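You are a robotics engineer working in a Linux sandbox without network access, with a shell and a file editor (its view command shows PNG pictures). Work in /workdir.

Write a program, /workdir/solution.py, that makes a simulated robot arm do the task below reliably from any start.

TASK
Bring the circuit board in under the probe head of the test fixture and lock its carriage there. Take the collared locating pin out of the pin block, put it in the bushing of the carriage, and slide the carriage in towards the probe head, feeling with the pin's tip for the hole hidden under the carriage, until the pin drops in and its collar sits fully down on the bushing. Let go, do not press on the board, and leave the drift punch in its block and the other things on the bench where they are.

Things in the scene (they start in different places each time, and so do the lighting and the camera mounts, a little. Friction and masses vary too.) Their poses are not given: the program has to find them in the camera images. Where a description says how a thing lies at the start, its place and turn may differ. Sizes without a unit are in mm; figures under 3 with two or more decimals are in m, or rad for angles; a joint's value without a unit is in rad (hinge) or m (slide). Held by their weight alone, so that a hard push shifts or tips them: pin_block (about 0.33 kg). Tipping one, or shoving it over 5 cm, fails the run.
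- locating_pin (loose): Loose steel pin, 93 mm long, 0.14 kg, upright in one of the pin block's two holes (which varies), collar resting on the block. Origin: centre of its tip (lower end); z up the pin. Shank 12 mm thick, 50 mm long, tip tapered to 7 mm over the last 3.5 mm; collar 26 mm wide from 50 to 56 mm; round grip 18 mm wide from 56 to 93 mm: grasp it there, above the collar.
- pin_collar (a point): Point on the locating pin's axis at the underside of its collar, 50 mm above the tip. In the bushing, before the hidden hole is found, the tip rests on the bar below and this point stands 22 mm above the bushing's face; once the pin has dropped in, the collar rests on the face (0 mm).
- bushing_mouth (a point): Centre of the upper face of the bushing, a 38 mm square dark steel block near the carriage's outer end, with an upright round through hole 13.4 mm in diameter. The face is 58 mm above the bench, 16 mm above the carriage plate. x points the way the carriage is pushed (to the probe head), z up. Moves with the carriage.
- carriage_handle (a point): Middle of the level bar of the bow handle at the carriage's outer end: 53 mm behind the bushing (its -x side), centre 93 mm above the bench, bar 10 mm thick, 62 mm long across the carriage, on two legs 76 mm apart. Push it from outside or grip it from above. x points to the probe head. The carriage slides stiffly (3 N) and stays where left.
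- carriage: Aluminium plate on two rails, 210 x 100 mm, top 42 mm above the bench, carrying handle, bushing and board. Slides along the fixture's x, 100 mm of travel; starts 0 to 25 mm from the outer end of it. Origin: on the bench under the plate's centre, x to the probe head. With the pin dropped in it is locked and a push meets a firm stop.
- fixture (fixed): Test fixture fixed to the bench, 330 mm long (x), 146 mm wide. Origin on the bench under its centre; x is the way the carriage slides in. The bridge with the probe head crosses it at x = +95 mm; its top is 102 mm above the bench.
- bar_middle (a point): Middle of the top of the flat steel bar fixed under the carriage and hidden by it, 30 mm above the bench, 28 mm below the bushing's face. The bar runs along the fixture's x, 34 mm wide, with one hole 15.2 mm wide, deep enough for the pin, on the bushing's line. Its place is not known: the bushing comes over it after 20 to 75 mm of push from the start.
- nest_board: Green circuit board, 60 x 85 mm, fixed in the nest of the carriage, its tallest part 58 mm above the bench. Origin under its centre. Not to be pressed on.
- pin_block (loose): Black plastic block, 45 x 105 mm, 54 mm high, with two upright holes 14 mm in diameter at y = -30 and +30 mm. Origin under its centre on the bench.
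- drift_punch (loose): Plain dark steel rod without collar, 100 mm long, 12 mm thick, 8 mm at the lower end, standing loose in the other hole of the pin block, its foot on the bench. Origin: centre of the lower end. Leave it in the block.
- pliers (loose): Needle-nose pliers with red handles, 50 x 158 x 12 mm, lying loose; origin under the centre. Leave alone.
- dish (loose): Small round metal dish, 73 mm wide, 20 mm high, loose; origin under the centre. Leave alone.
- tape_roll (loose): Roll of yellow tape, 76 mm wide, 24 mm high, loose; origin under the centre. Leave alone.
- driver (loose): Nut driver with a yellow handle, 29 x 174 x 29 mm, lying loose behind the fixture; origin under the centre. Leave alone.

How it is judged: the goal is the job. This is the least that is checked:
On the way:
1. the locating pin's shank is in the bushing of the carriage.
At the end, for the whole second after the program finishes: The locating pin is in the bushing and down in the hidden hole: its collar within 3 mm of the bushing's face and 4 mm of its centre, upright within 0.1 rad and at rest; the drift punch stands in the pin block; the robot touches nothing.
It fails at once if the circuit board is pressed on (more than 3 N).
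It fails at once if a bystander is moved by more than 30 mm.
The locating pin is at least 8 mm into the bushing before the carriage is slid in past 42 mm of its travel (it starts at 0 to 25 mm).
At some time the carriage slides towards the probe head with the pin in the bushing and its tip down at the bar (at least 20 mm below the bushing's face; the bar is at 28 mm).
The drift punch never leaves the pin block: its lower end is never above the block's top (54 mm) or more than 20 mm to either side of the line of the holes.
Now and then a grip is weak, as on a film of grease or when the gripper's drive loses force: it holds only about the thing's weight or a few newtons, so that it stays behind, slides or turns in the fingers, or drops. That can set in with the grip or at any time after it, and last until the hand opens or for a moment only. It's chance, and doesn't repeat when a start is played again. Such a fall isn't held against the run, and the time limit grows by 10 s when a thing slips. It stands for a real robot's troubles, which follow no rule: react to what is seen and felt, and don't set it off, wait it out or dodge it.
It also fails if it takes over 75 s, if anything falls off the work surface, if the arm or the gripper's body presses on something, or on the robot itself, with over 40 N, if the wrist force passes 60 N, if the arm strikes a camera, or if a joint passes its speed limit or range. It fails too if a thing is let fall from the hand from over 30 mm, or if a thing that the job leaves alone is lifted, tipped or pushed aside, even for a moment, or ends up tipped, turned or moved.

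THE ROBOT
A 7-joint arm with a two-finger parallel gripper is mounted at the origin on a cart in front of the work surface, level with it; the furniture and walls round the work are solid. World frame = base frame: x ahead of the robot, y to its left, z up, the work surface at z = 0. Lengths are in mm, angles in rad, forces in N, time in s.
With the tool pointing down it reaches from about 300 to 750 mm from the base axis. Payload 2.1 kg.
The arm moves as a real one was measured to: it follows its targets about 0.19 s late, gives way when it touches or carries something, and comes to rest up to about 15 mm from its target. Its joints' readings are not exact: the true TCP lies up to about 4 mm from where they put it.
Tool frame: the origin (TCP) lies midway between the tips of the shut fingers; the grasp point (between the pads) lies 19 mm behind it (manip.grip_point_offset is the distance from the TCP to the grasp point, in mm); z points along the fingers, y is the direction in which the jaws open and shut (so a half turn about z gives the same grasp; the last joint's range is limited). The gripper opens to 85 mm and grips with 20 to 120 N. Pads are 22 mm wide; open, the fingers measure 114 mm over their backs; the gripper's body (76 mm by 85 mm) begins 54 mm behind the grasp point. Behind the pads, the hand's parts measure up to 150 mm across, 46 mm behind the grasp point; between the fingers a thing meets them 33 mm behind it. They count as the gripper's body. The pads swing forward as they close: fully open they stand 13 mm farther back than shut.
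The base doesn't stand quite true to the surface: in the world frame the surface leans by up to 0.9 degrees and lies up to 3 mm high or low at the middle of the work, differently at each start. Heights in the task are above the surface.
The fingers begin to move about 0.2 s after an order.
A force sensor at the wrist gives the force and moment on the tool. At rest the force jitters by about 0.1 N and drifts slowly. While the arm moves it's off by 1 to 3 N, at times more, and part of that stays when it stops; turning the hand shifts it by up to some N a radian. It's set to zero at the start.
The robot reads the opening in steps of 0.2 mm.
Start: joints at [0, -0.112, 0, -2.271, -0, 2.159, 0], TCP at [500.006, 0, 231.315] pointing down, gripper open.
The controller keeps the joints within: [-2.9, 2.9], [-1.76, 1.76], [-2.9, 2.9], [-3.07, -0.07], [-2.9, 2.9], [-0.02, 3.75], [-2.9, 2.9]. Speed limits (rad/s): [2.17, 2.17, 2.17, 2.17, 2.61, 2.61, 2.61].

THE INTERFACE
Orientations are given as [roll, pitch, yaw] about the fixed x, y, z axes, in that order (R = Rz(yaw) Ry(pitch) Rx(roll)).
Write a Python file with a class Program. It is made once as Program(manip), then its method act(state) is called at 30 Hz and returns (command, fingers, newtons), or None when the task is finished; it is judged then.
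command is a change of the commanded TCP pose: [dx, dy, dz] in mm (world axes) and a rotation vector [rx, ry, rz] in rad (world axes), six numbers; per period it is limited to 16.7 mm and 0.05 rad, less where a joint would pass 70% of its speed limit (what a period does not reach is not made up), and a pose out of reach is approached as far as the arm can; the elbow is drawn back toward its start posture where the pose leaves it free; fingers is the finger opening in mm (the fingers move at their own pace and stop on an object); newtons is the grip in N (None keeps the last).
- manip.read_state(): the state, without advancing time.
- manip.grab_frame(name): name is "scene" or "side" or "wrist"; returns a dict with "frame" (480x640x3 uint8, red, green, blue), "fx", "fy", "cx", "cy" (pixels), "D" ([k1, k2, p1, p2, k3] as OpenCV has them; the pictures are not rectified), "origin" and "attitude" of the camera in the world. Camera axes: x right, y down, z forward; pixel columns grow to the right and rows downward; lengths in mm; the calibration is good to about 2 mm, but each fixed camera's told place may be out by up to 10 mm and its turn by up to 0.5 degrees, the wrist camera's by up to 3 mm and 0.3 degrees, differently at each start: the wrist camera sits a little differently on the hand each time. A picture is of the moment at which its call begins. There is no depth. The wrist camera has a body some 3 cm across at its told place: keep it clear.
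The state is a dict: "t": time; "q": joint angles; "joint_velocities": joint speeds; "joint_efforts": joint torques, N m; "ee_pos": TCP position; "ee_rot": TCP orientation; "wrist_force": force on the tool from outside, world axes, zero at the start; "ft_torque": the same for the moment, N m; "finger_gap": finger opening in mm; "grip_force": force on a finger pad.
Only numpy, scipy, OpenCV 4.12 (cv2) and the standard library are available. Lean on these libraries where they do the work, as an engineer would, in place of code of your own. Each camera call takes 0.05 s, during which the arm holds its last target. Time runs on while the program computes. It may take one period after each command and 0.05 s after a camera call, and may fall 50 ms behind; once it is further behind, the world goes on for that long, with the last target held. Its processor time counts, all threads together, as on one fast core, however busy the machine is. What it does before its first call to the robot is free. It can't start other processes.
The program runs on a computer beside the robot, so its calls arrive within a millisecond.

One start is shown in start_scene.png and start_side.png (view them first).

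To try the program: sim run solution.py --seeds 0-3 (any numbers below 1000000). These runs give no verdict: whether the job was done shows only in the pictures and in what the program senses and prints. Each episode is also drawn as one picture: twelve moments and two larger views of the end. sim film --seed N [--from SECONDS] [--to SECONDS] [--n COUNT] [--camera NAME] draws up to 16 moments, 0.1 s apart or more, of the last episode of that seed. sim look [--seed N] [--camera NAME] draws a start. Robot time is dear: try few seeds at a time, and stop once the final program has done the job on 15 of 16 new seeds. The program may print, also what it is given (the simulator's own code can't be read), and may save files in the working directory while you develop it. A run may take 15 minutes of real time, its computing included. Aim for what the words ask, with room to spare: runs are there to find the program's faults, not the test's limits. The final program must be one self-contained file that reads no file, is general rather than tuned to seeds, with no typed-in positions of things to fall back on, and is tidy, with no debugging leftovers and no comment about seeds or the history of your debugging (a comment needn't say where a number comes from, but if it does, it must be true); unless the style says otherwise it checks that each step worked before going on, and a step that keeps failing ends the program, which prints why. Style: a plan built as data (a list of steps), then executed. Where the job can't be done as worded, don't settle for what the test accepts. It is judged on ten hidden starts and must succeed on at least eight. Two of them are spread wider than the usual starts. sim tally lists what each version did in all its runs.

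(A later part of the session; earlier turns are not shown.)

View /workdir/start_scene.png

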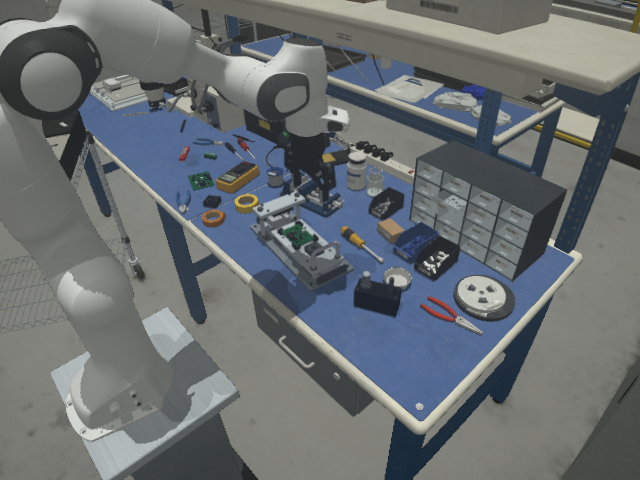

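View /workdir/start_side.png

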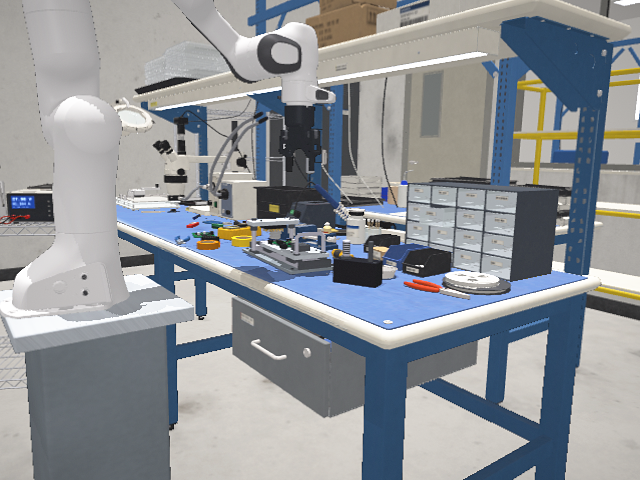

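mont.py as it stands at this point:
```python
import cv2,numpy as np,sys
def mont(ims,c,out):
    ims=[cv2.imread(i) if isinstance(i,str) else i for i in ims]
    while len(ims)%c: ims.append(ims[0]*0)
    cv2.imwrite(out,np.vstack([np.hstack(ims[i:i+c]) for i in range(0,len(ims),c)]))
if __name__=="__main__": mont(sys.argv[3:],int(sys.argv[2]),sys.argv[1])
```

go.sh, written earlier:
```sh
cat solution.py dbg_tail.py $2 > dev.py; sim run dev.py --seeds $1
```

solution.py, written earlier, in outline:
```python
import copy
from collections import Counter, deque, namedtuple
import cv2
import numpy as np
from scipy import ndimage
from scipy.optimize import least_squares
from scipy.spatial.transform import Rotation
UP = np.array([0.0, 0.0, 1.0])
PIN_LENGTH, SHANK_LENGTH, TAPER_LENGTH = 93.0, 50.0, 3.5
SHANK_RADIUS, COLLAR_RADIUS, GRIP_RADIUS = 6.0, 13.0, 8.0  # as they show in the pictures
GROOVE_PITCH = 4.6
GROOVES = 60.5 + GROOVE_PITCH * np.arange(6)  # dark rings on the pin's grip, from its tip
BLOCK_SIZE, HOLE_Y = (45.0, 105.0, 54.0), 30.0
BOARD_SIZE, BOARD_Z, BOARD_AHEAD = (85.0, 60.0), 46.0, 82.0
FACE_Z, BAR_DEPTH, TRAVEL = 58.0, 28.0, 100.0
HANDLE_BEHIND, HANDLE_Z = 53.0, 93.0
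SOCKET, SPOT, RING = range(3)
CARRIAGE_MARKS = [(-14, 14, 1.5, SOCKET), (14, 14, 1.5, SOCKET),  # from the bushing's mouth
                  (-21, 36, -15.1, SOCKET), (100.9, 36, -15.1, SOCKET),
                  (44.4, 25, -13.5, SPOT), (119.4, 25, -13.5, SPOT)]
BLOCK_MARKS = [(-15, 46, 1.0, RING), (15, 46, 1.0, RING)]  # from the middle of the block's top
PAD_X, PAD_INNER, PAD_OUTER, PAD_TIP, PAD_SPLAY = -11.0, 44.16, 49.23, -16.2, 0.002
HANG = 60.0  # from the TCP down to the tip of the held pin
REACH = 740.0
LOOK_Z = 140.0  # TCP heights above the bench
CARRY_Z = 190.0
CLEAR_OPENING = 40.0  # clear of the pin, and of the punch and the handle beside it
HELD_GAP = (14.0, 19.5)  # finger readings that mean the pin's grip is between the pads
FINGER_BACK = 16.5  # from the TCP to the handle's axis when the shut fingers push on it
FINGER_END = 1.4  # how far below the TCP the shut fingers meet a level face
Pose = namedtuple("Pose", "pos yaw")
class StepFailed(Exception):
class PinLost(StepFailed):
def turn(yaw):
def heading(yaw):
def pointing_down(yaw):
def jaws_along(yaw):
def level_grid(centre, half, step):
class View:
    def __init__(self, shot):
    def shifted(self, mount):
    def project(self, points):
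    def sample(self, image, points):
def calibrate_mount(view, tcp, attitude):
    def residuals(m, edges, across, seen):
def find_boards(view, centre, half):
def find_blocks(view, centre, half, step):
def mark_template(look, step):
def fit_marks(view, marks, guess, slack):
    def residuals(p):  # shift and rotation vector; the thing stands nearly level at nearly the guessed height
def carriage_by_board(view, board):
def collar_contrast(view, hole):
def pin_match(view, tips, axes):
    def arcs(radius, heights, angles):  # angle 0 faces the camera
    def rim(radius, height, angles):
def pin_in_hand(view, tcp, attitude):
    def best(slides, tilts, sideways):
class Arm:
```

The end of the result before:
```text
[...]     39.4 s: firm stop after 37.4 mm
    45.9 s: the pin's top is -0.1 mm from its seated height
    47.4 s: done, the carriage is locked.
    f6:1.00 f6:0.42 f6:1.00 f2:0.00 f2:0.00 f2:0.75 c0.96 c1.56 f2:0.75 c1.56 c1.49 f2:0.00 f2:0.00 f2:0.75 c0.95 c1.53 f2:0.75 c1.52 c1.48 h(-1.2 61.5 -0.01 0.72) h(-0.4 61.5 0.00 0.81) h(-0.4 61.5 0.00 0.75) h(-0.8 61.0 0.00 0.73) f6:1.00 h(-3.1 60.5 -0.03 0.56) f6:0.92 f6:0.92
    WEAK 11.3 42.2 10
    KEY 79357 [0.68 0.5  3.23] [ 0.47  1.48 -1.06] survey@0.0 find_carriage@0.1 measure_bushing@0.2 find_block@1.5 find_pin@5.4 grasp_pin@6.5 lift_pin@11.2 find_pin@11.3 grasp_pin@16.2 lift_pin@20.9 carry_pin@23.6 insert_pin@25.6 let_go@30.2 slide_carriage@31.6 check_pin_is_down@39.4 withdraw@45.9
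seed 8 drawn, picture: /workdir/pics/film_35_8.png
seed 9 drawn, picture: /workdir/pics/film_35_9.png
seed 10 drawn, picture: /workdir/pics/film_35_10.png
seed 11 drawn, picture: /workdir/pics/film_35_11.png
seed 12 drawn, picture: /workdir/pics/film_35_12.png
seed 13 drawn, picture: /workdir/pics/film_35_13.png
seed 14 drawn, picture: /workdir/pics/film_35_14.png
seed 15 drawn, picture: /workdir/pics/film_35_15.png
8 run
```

```bash
cd /workdir; cat > hook_face.py <<'E'
_Q=Program
class Program(_Q):
    def touch(s,name,p,f=7):
        a=s.arm;a.stiffen();yield from a.move(p+10*UP,speed=60);yield from a.fingers(0.);yield from a.settle();a.tare()
        yield from a.feel(-UP,18,18,f);print(name,a.pos-p);s.wrist_view();s.manip.grab_frame('side')
        yield from s.rise(118)
    def grasp_pin(s):
        yield from s.touch('pin top in block',s.hole+43*UP)
        yield from super().grasp_pin()
    def withdraw(s):
        yield from s.touch('pin top in bushing 15N',s.bushing.pos+43*UP,15)
        a=s.arm;a.opening=85.;yield from s.rise(140)
        R=jaws_along(s.bushing.yaw)*Rotation.from_euler('y',.75)
        yield from a.move(s.bushing.pos+[-35,0,50],R);yield from a.wait(.6);s.wrist_view()
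E
sh go.sh 10 hook_face.py; python3 - <<'E'
import pickle
from mont import *
ims=[]
for k,ii in (('83397',(4,5,7)),('82015',(4,5,6)),('79357',(4,)),('82456',(6,)),('81458',(-1,))):
    L,F,M,m=pickle.load(open(f'd/r{k}.pkl','rb'))
    ims+=[F[i][2]['frame'][...,::-1] for i in ii]
mont(ims,3,'b.png')
E
```

View /workdir/b.png

```text
seed 10: ran (48.13 s, 0.21 s of it while the program computed)
  peaks (forces smoothed over 0.04 s; joint_speed as a share of its limit): {'wrist_N': 16.84, 'joint_speed': 0.69}
  printed:
    pin top in block [-2.13  0.13  0.18]
    23.2 s: the pin is 27.6 mm into the bushing
    33.2 s: firm stop after 38.8 mm
    39.7 s: the pin's top is +0.2 mm from its seated height
    pin top in bushing 15N [ 0.73 -0.79  1.36]
    46.8 s: done, the carriage is locked.
    f6:1.00 f6:0.25 f6:1.00 f2:1.00 c1.80 c0.98 f2:0.75 c1.79 c2.25 h(-0.8 58.5 -0.01 0.83) h(-0.7 60.0 -0.02 0.76) h(0.0 60.0 -0.01 0.81) h(-0.7 60.0 -0.02 0.79) f6:1.00 h(1.9 59.0 0.02 0.58) f6:0.92 f6:0.92
    WEAK 6.4 44.5 6
    KEY 81458 [-0.01 -1.06 -0.72] [-2.13  1.33  0.77] survey@0.0 find_carriage@0.1 measure_bushing@0.2 find_block@1.6 find_pin@3.9 grasp_pin@5.1 lift_pin@14.2 carry_pin@16.9 insert_pin@18.7 let_go@23.2 slide_carriage@24.5 check_pin_is_down@33.2 withdraw@39.7
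seed 10 drawn, picture: /workdir/pics/film_36_10.png
1 run
```

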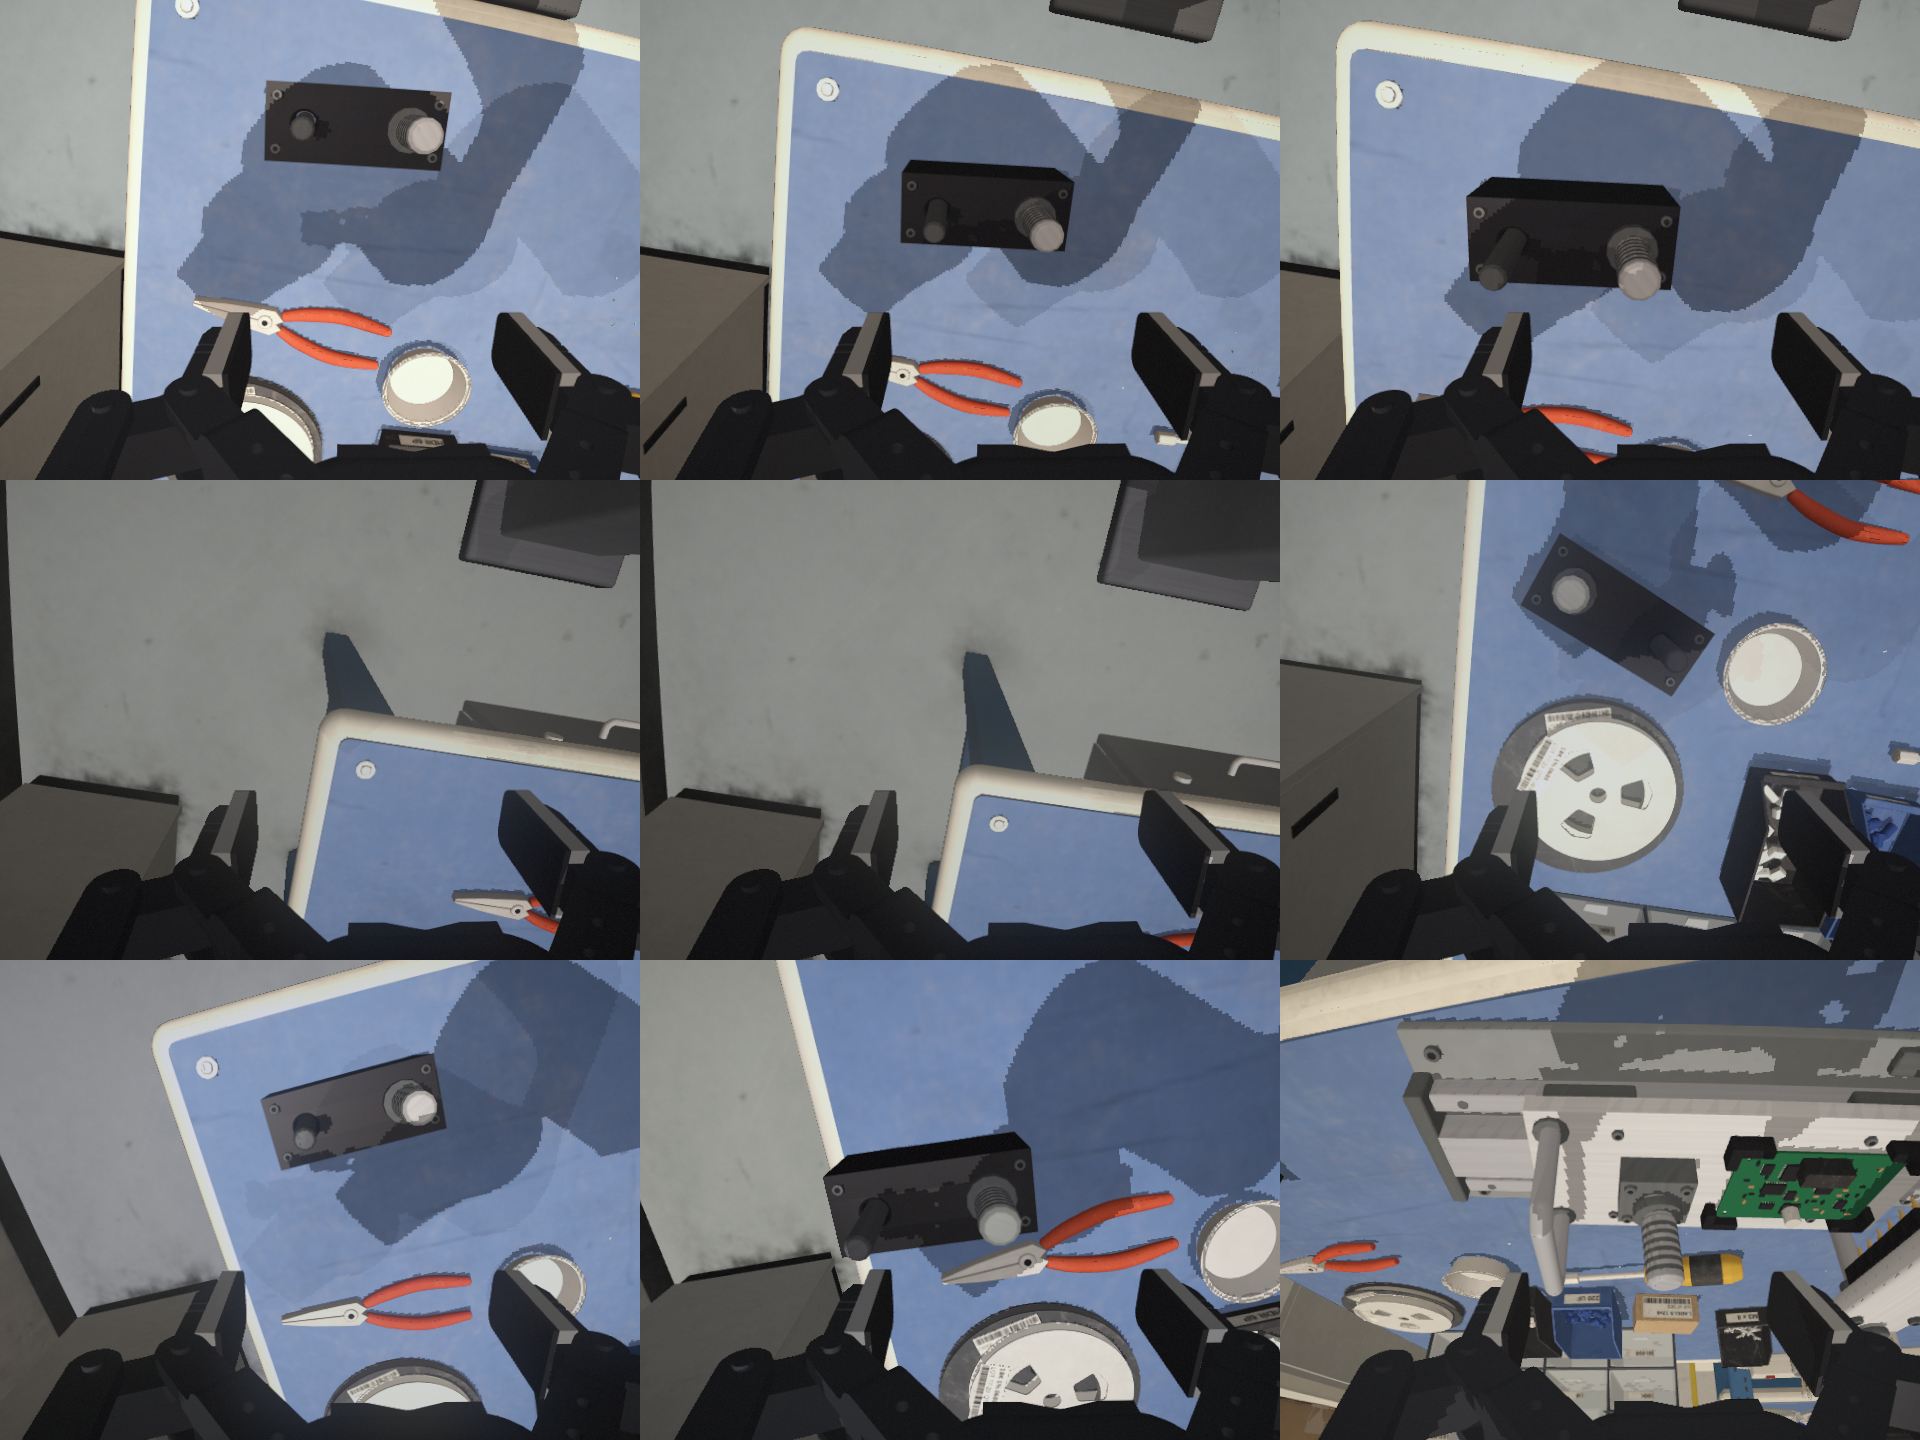

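```bash
cd /workdir; cat > t6.py <<'E'
import pickle,glob,solution
from solution import *
from mont import *
np.set_printoptions(precision=2,suppress=True,linewidth=200)
P=[];out=[]
for f in sorted(glob.glob('d/r*.pkl')):
    L,F,M,m=pickle.load(open(f,'rb'));tg=[t for t,n in M if n=='grasp pin'][0]
    V=[(View(fr).shifted(m),s) for n,s,fr in F[4:] if s['t']<tg+.1];pose=None
    for v,s in V[::-1]:
        for g in find_blocks(v,V[-1][1]['ee_pos'],130,2.)[:1]:
            p,sh=fit_marks(v,BLOCK_MARKS,g,20)
            if sh>.7 and pose is None:pose=p
    for v,s in V:
        if np.linalg.norm(s['ee_pos'][:2]-pose.pos[:2])>100: continue
        g=find_blocks(v,pose.pos,130,2.)[0];r=[]
        for x in(-15,15):
            for y in(-46,46):
                a=np.log(v.sample(v.grey,level_grid(pose.pos+turn(pose.yaw).apply([x,y,1]),5,.5))+10);P.append(a);r.append(cv2.matchTemplate(a,mark_template(RING,.5),cv2.TM_CCOEFF_NORMED).max())
        out.append((v,pose,View(F[[n for n,_,_ in F].index('scene')][2])))
        print(f,(g.pos-pose.pos)[:2],round(g.yaw-pose.yaw,2),np.array(r))
pickle.dump(out,open('d/blk.pkl','wb'))
A=np.median([p-np.median(p) for p in P],0);print(A[10],A[:,10],mark_template(RING,.5)[7])
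mont([cv2.resize(cv2.normalize(p,None,0,255,cv2.NORM_MINMAX).astype(np.uint8),None,fx=4,fy=4) for p in P],20,'b.png')
E
python3 t6.py
```

View /workdir/b.png

```text
d/r79357.pkl [0. 2.] 0.0 [0.5  0.91 0.49 0.17]
d/r79357.pkl [-2.  0.] 0.0 [0.77 0.9  0.86 0.07]
d/r79357.pkl [-2.  0.] 0.0 [0.76 0.89 0.82 0.07]
d/r79357.pkl [0. 0.] 0.0 [0.88 0.6  0.52 0.94]
d/r79608.pkl [-2.  0.] -0.05 [0.7  0.75 0.84 0.77]
d/r79608.pkl [-2.  0.] -0.05 [0.7  0.75 0.8  0.8 ]
d/r79608.pkl [-2.  0.] -0.05 [0.83 0.9  0.86 0.33]
d/r80324.pkl [-2.  0.] -0.0 [0.88 0.85 0.71 0.27]
d/r80324.pkl [-2.  0.] -0.0 [0.88 0.89 0.74 0.33]
d/r80324.pkl [-2.  2.] -0.0 [0.95 0.9  0.32 0.94]
d/r80773.pkl [-2.  0.] -0.02 [0.62 0.88 0.87 0.28]
d/r80773.pkl [-2.  0.] -0.02 [0.62 0.86 0.87 0.32]
d/r80773.pkl [0. 0.] -0.02 [0.92 0.82 0.88 0.28]
d/r80812.pkl [-4.  0.] 0.08 [0.93 0.92 0.76 0.36]
d/r80812.pkl [-4.  0.] 0.08 [0.92 0.91 0.76 0.41]
d/r80812.pkl [-2.  0.] -0.05 [0.91 0.93 0.31 0.95]
d/r80846.pkl [2. 0.] -0.03 [0.87 0.88 0.95 0.7 ]
d/r80846.pkl [2. 0.] -0.03 [0.85 0.87 0.95 0.73]
d/r80846.pkl [2. 0.] -0.03 [0.92 0.96 0.42 0.92]
d/r80990.pkl [ 0. -2.] 0.07 [0.87 0.91 0.41 0.87]
d/r80990.pkl [ 0. -2.] 0.07 [0.87 0.92 0.41 0.86]
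d/r80990.pkl [0. 0.] 0.07 [0.84 0.92 0.04 0.88]
d/r81458.pkl [0. 2.] -0.01 [0.82 0.96 0.91 0.93]
d/r81458.pkl [0. 2.] -0.01 [0.83 0.96 0.92 0.93]
d/r81458.pkl [0. 0.] -0.01 [0.95 0.86 0.88 0.28]
d/r81534.pkl [0. 0.] 0.02 [0.91 0.75 0.92 0.35]
d/r81534.pkl [0. 0.] 0.02 [0.91 0.78 0.91 0.41]
d/r81534.pkl [0. 0.] 0.02 [0.96 0.92 0.28 0.94]
d/r81914.pkl [-2.  0.] 0.04 [0.94 0.91 0.97 0.37]
d/r81914.pkl [-2.  0.] 0.04 [0.95 0.92 0.96 0.39]
d/r81914.pkl [0. 0.] 0.04 [0.87 0.87 0.91 0.22]
d/r82015.pkl [0. 2.] 0.01 [0.89 0.94 0.88 0.89]
d/r82015.pkl [-2.  0.] 0.01 [0.89 0.95 0.89 0.9 ]
d/r82015.pkl [0. 0.] 0.01 [0.94 0.92 0.84 0.68]
d/r82456.pkl [2. 2.] 0.05 [0.69 0.97 0.75 0.26]
d/r82456.pkl [2. 2.] 0.05 [0.68 0.97 0.76 0.28]
d/r82456.pkl [2. 0.] 0.05 [0.89 0.93 0.37 0.24]
d/r82751.pkl [0. 0.] 0.0 [0.92 0.95 0.91 0.23]
d/r82751.pkl [0. 0.] 0.0 [0.92 0.96 0.9  0.23]
d/r82751.pkl [ 0. -2.] 0.0 [0.92 0.97 0.26 0.95]
d/r83397.pkl [0. 0.] 0.03 [0.64 0.5  0.96 0.5 ]
d/r83397.pkl [0. 0.] 0.03 [0.96 0.92 0.96 0.36]
d/r83397.pkl [0. 0.] 0.03 [0.95 0.9  0.96 0.36]
d/r83397.pkl [0. 0.] 0.03 [0.9  0.88 0.5  0.31]
d/r84440.pkl [0. 0.] -0.05 [0.93 0.93 0.67 0.36]
d/r84440.pkl [0. 0.] -0.05 [0.93 0.93 0.67 0.42]
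d/r84440.pkl [0. 0.] 0.08 [0.8  0.96 0.65 0.25]
d/r84666.pkl [ 2. -2.] -0.03 [0.95 0.85 0.4  0.92]
d/r84666.pkl [2. 0.] -0.03 [0.94 0.84 0.4  0.92]
d/r84666.pkl [130. 130.] -1.87 [ 0.9   0.95 -0.17  0.94]
[-0.   -0.01 -0.    0.02  0.19  0.41  0.37  0.25  0.07 -0.   -0.02 -0.01  0.06  0.23  0.31  0.23  0.05 -0.02 -0.03 -0.03 -0.02] [-0.01 -0.01 -0.    0.06  0.24  0.41  0.43  0.26  0.05 -0.02 -0.02  0.01  0.09  0.24  0.33  0.23  0.05 -0.02 -0.02 -0.02 -0.02] [0.04 0.25 0.75 0.96 0.76 0.27 0.03 0.   0.03 0.27 0.76 0.96 0.75 0.25 0.04]
```

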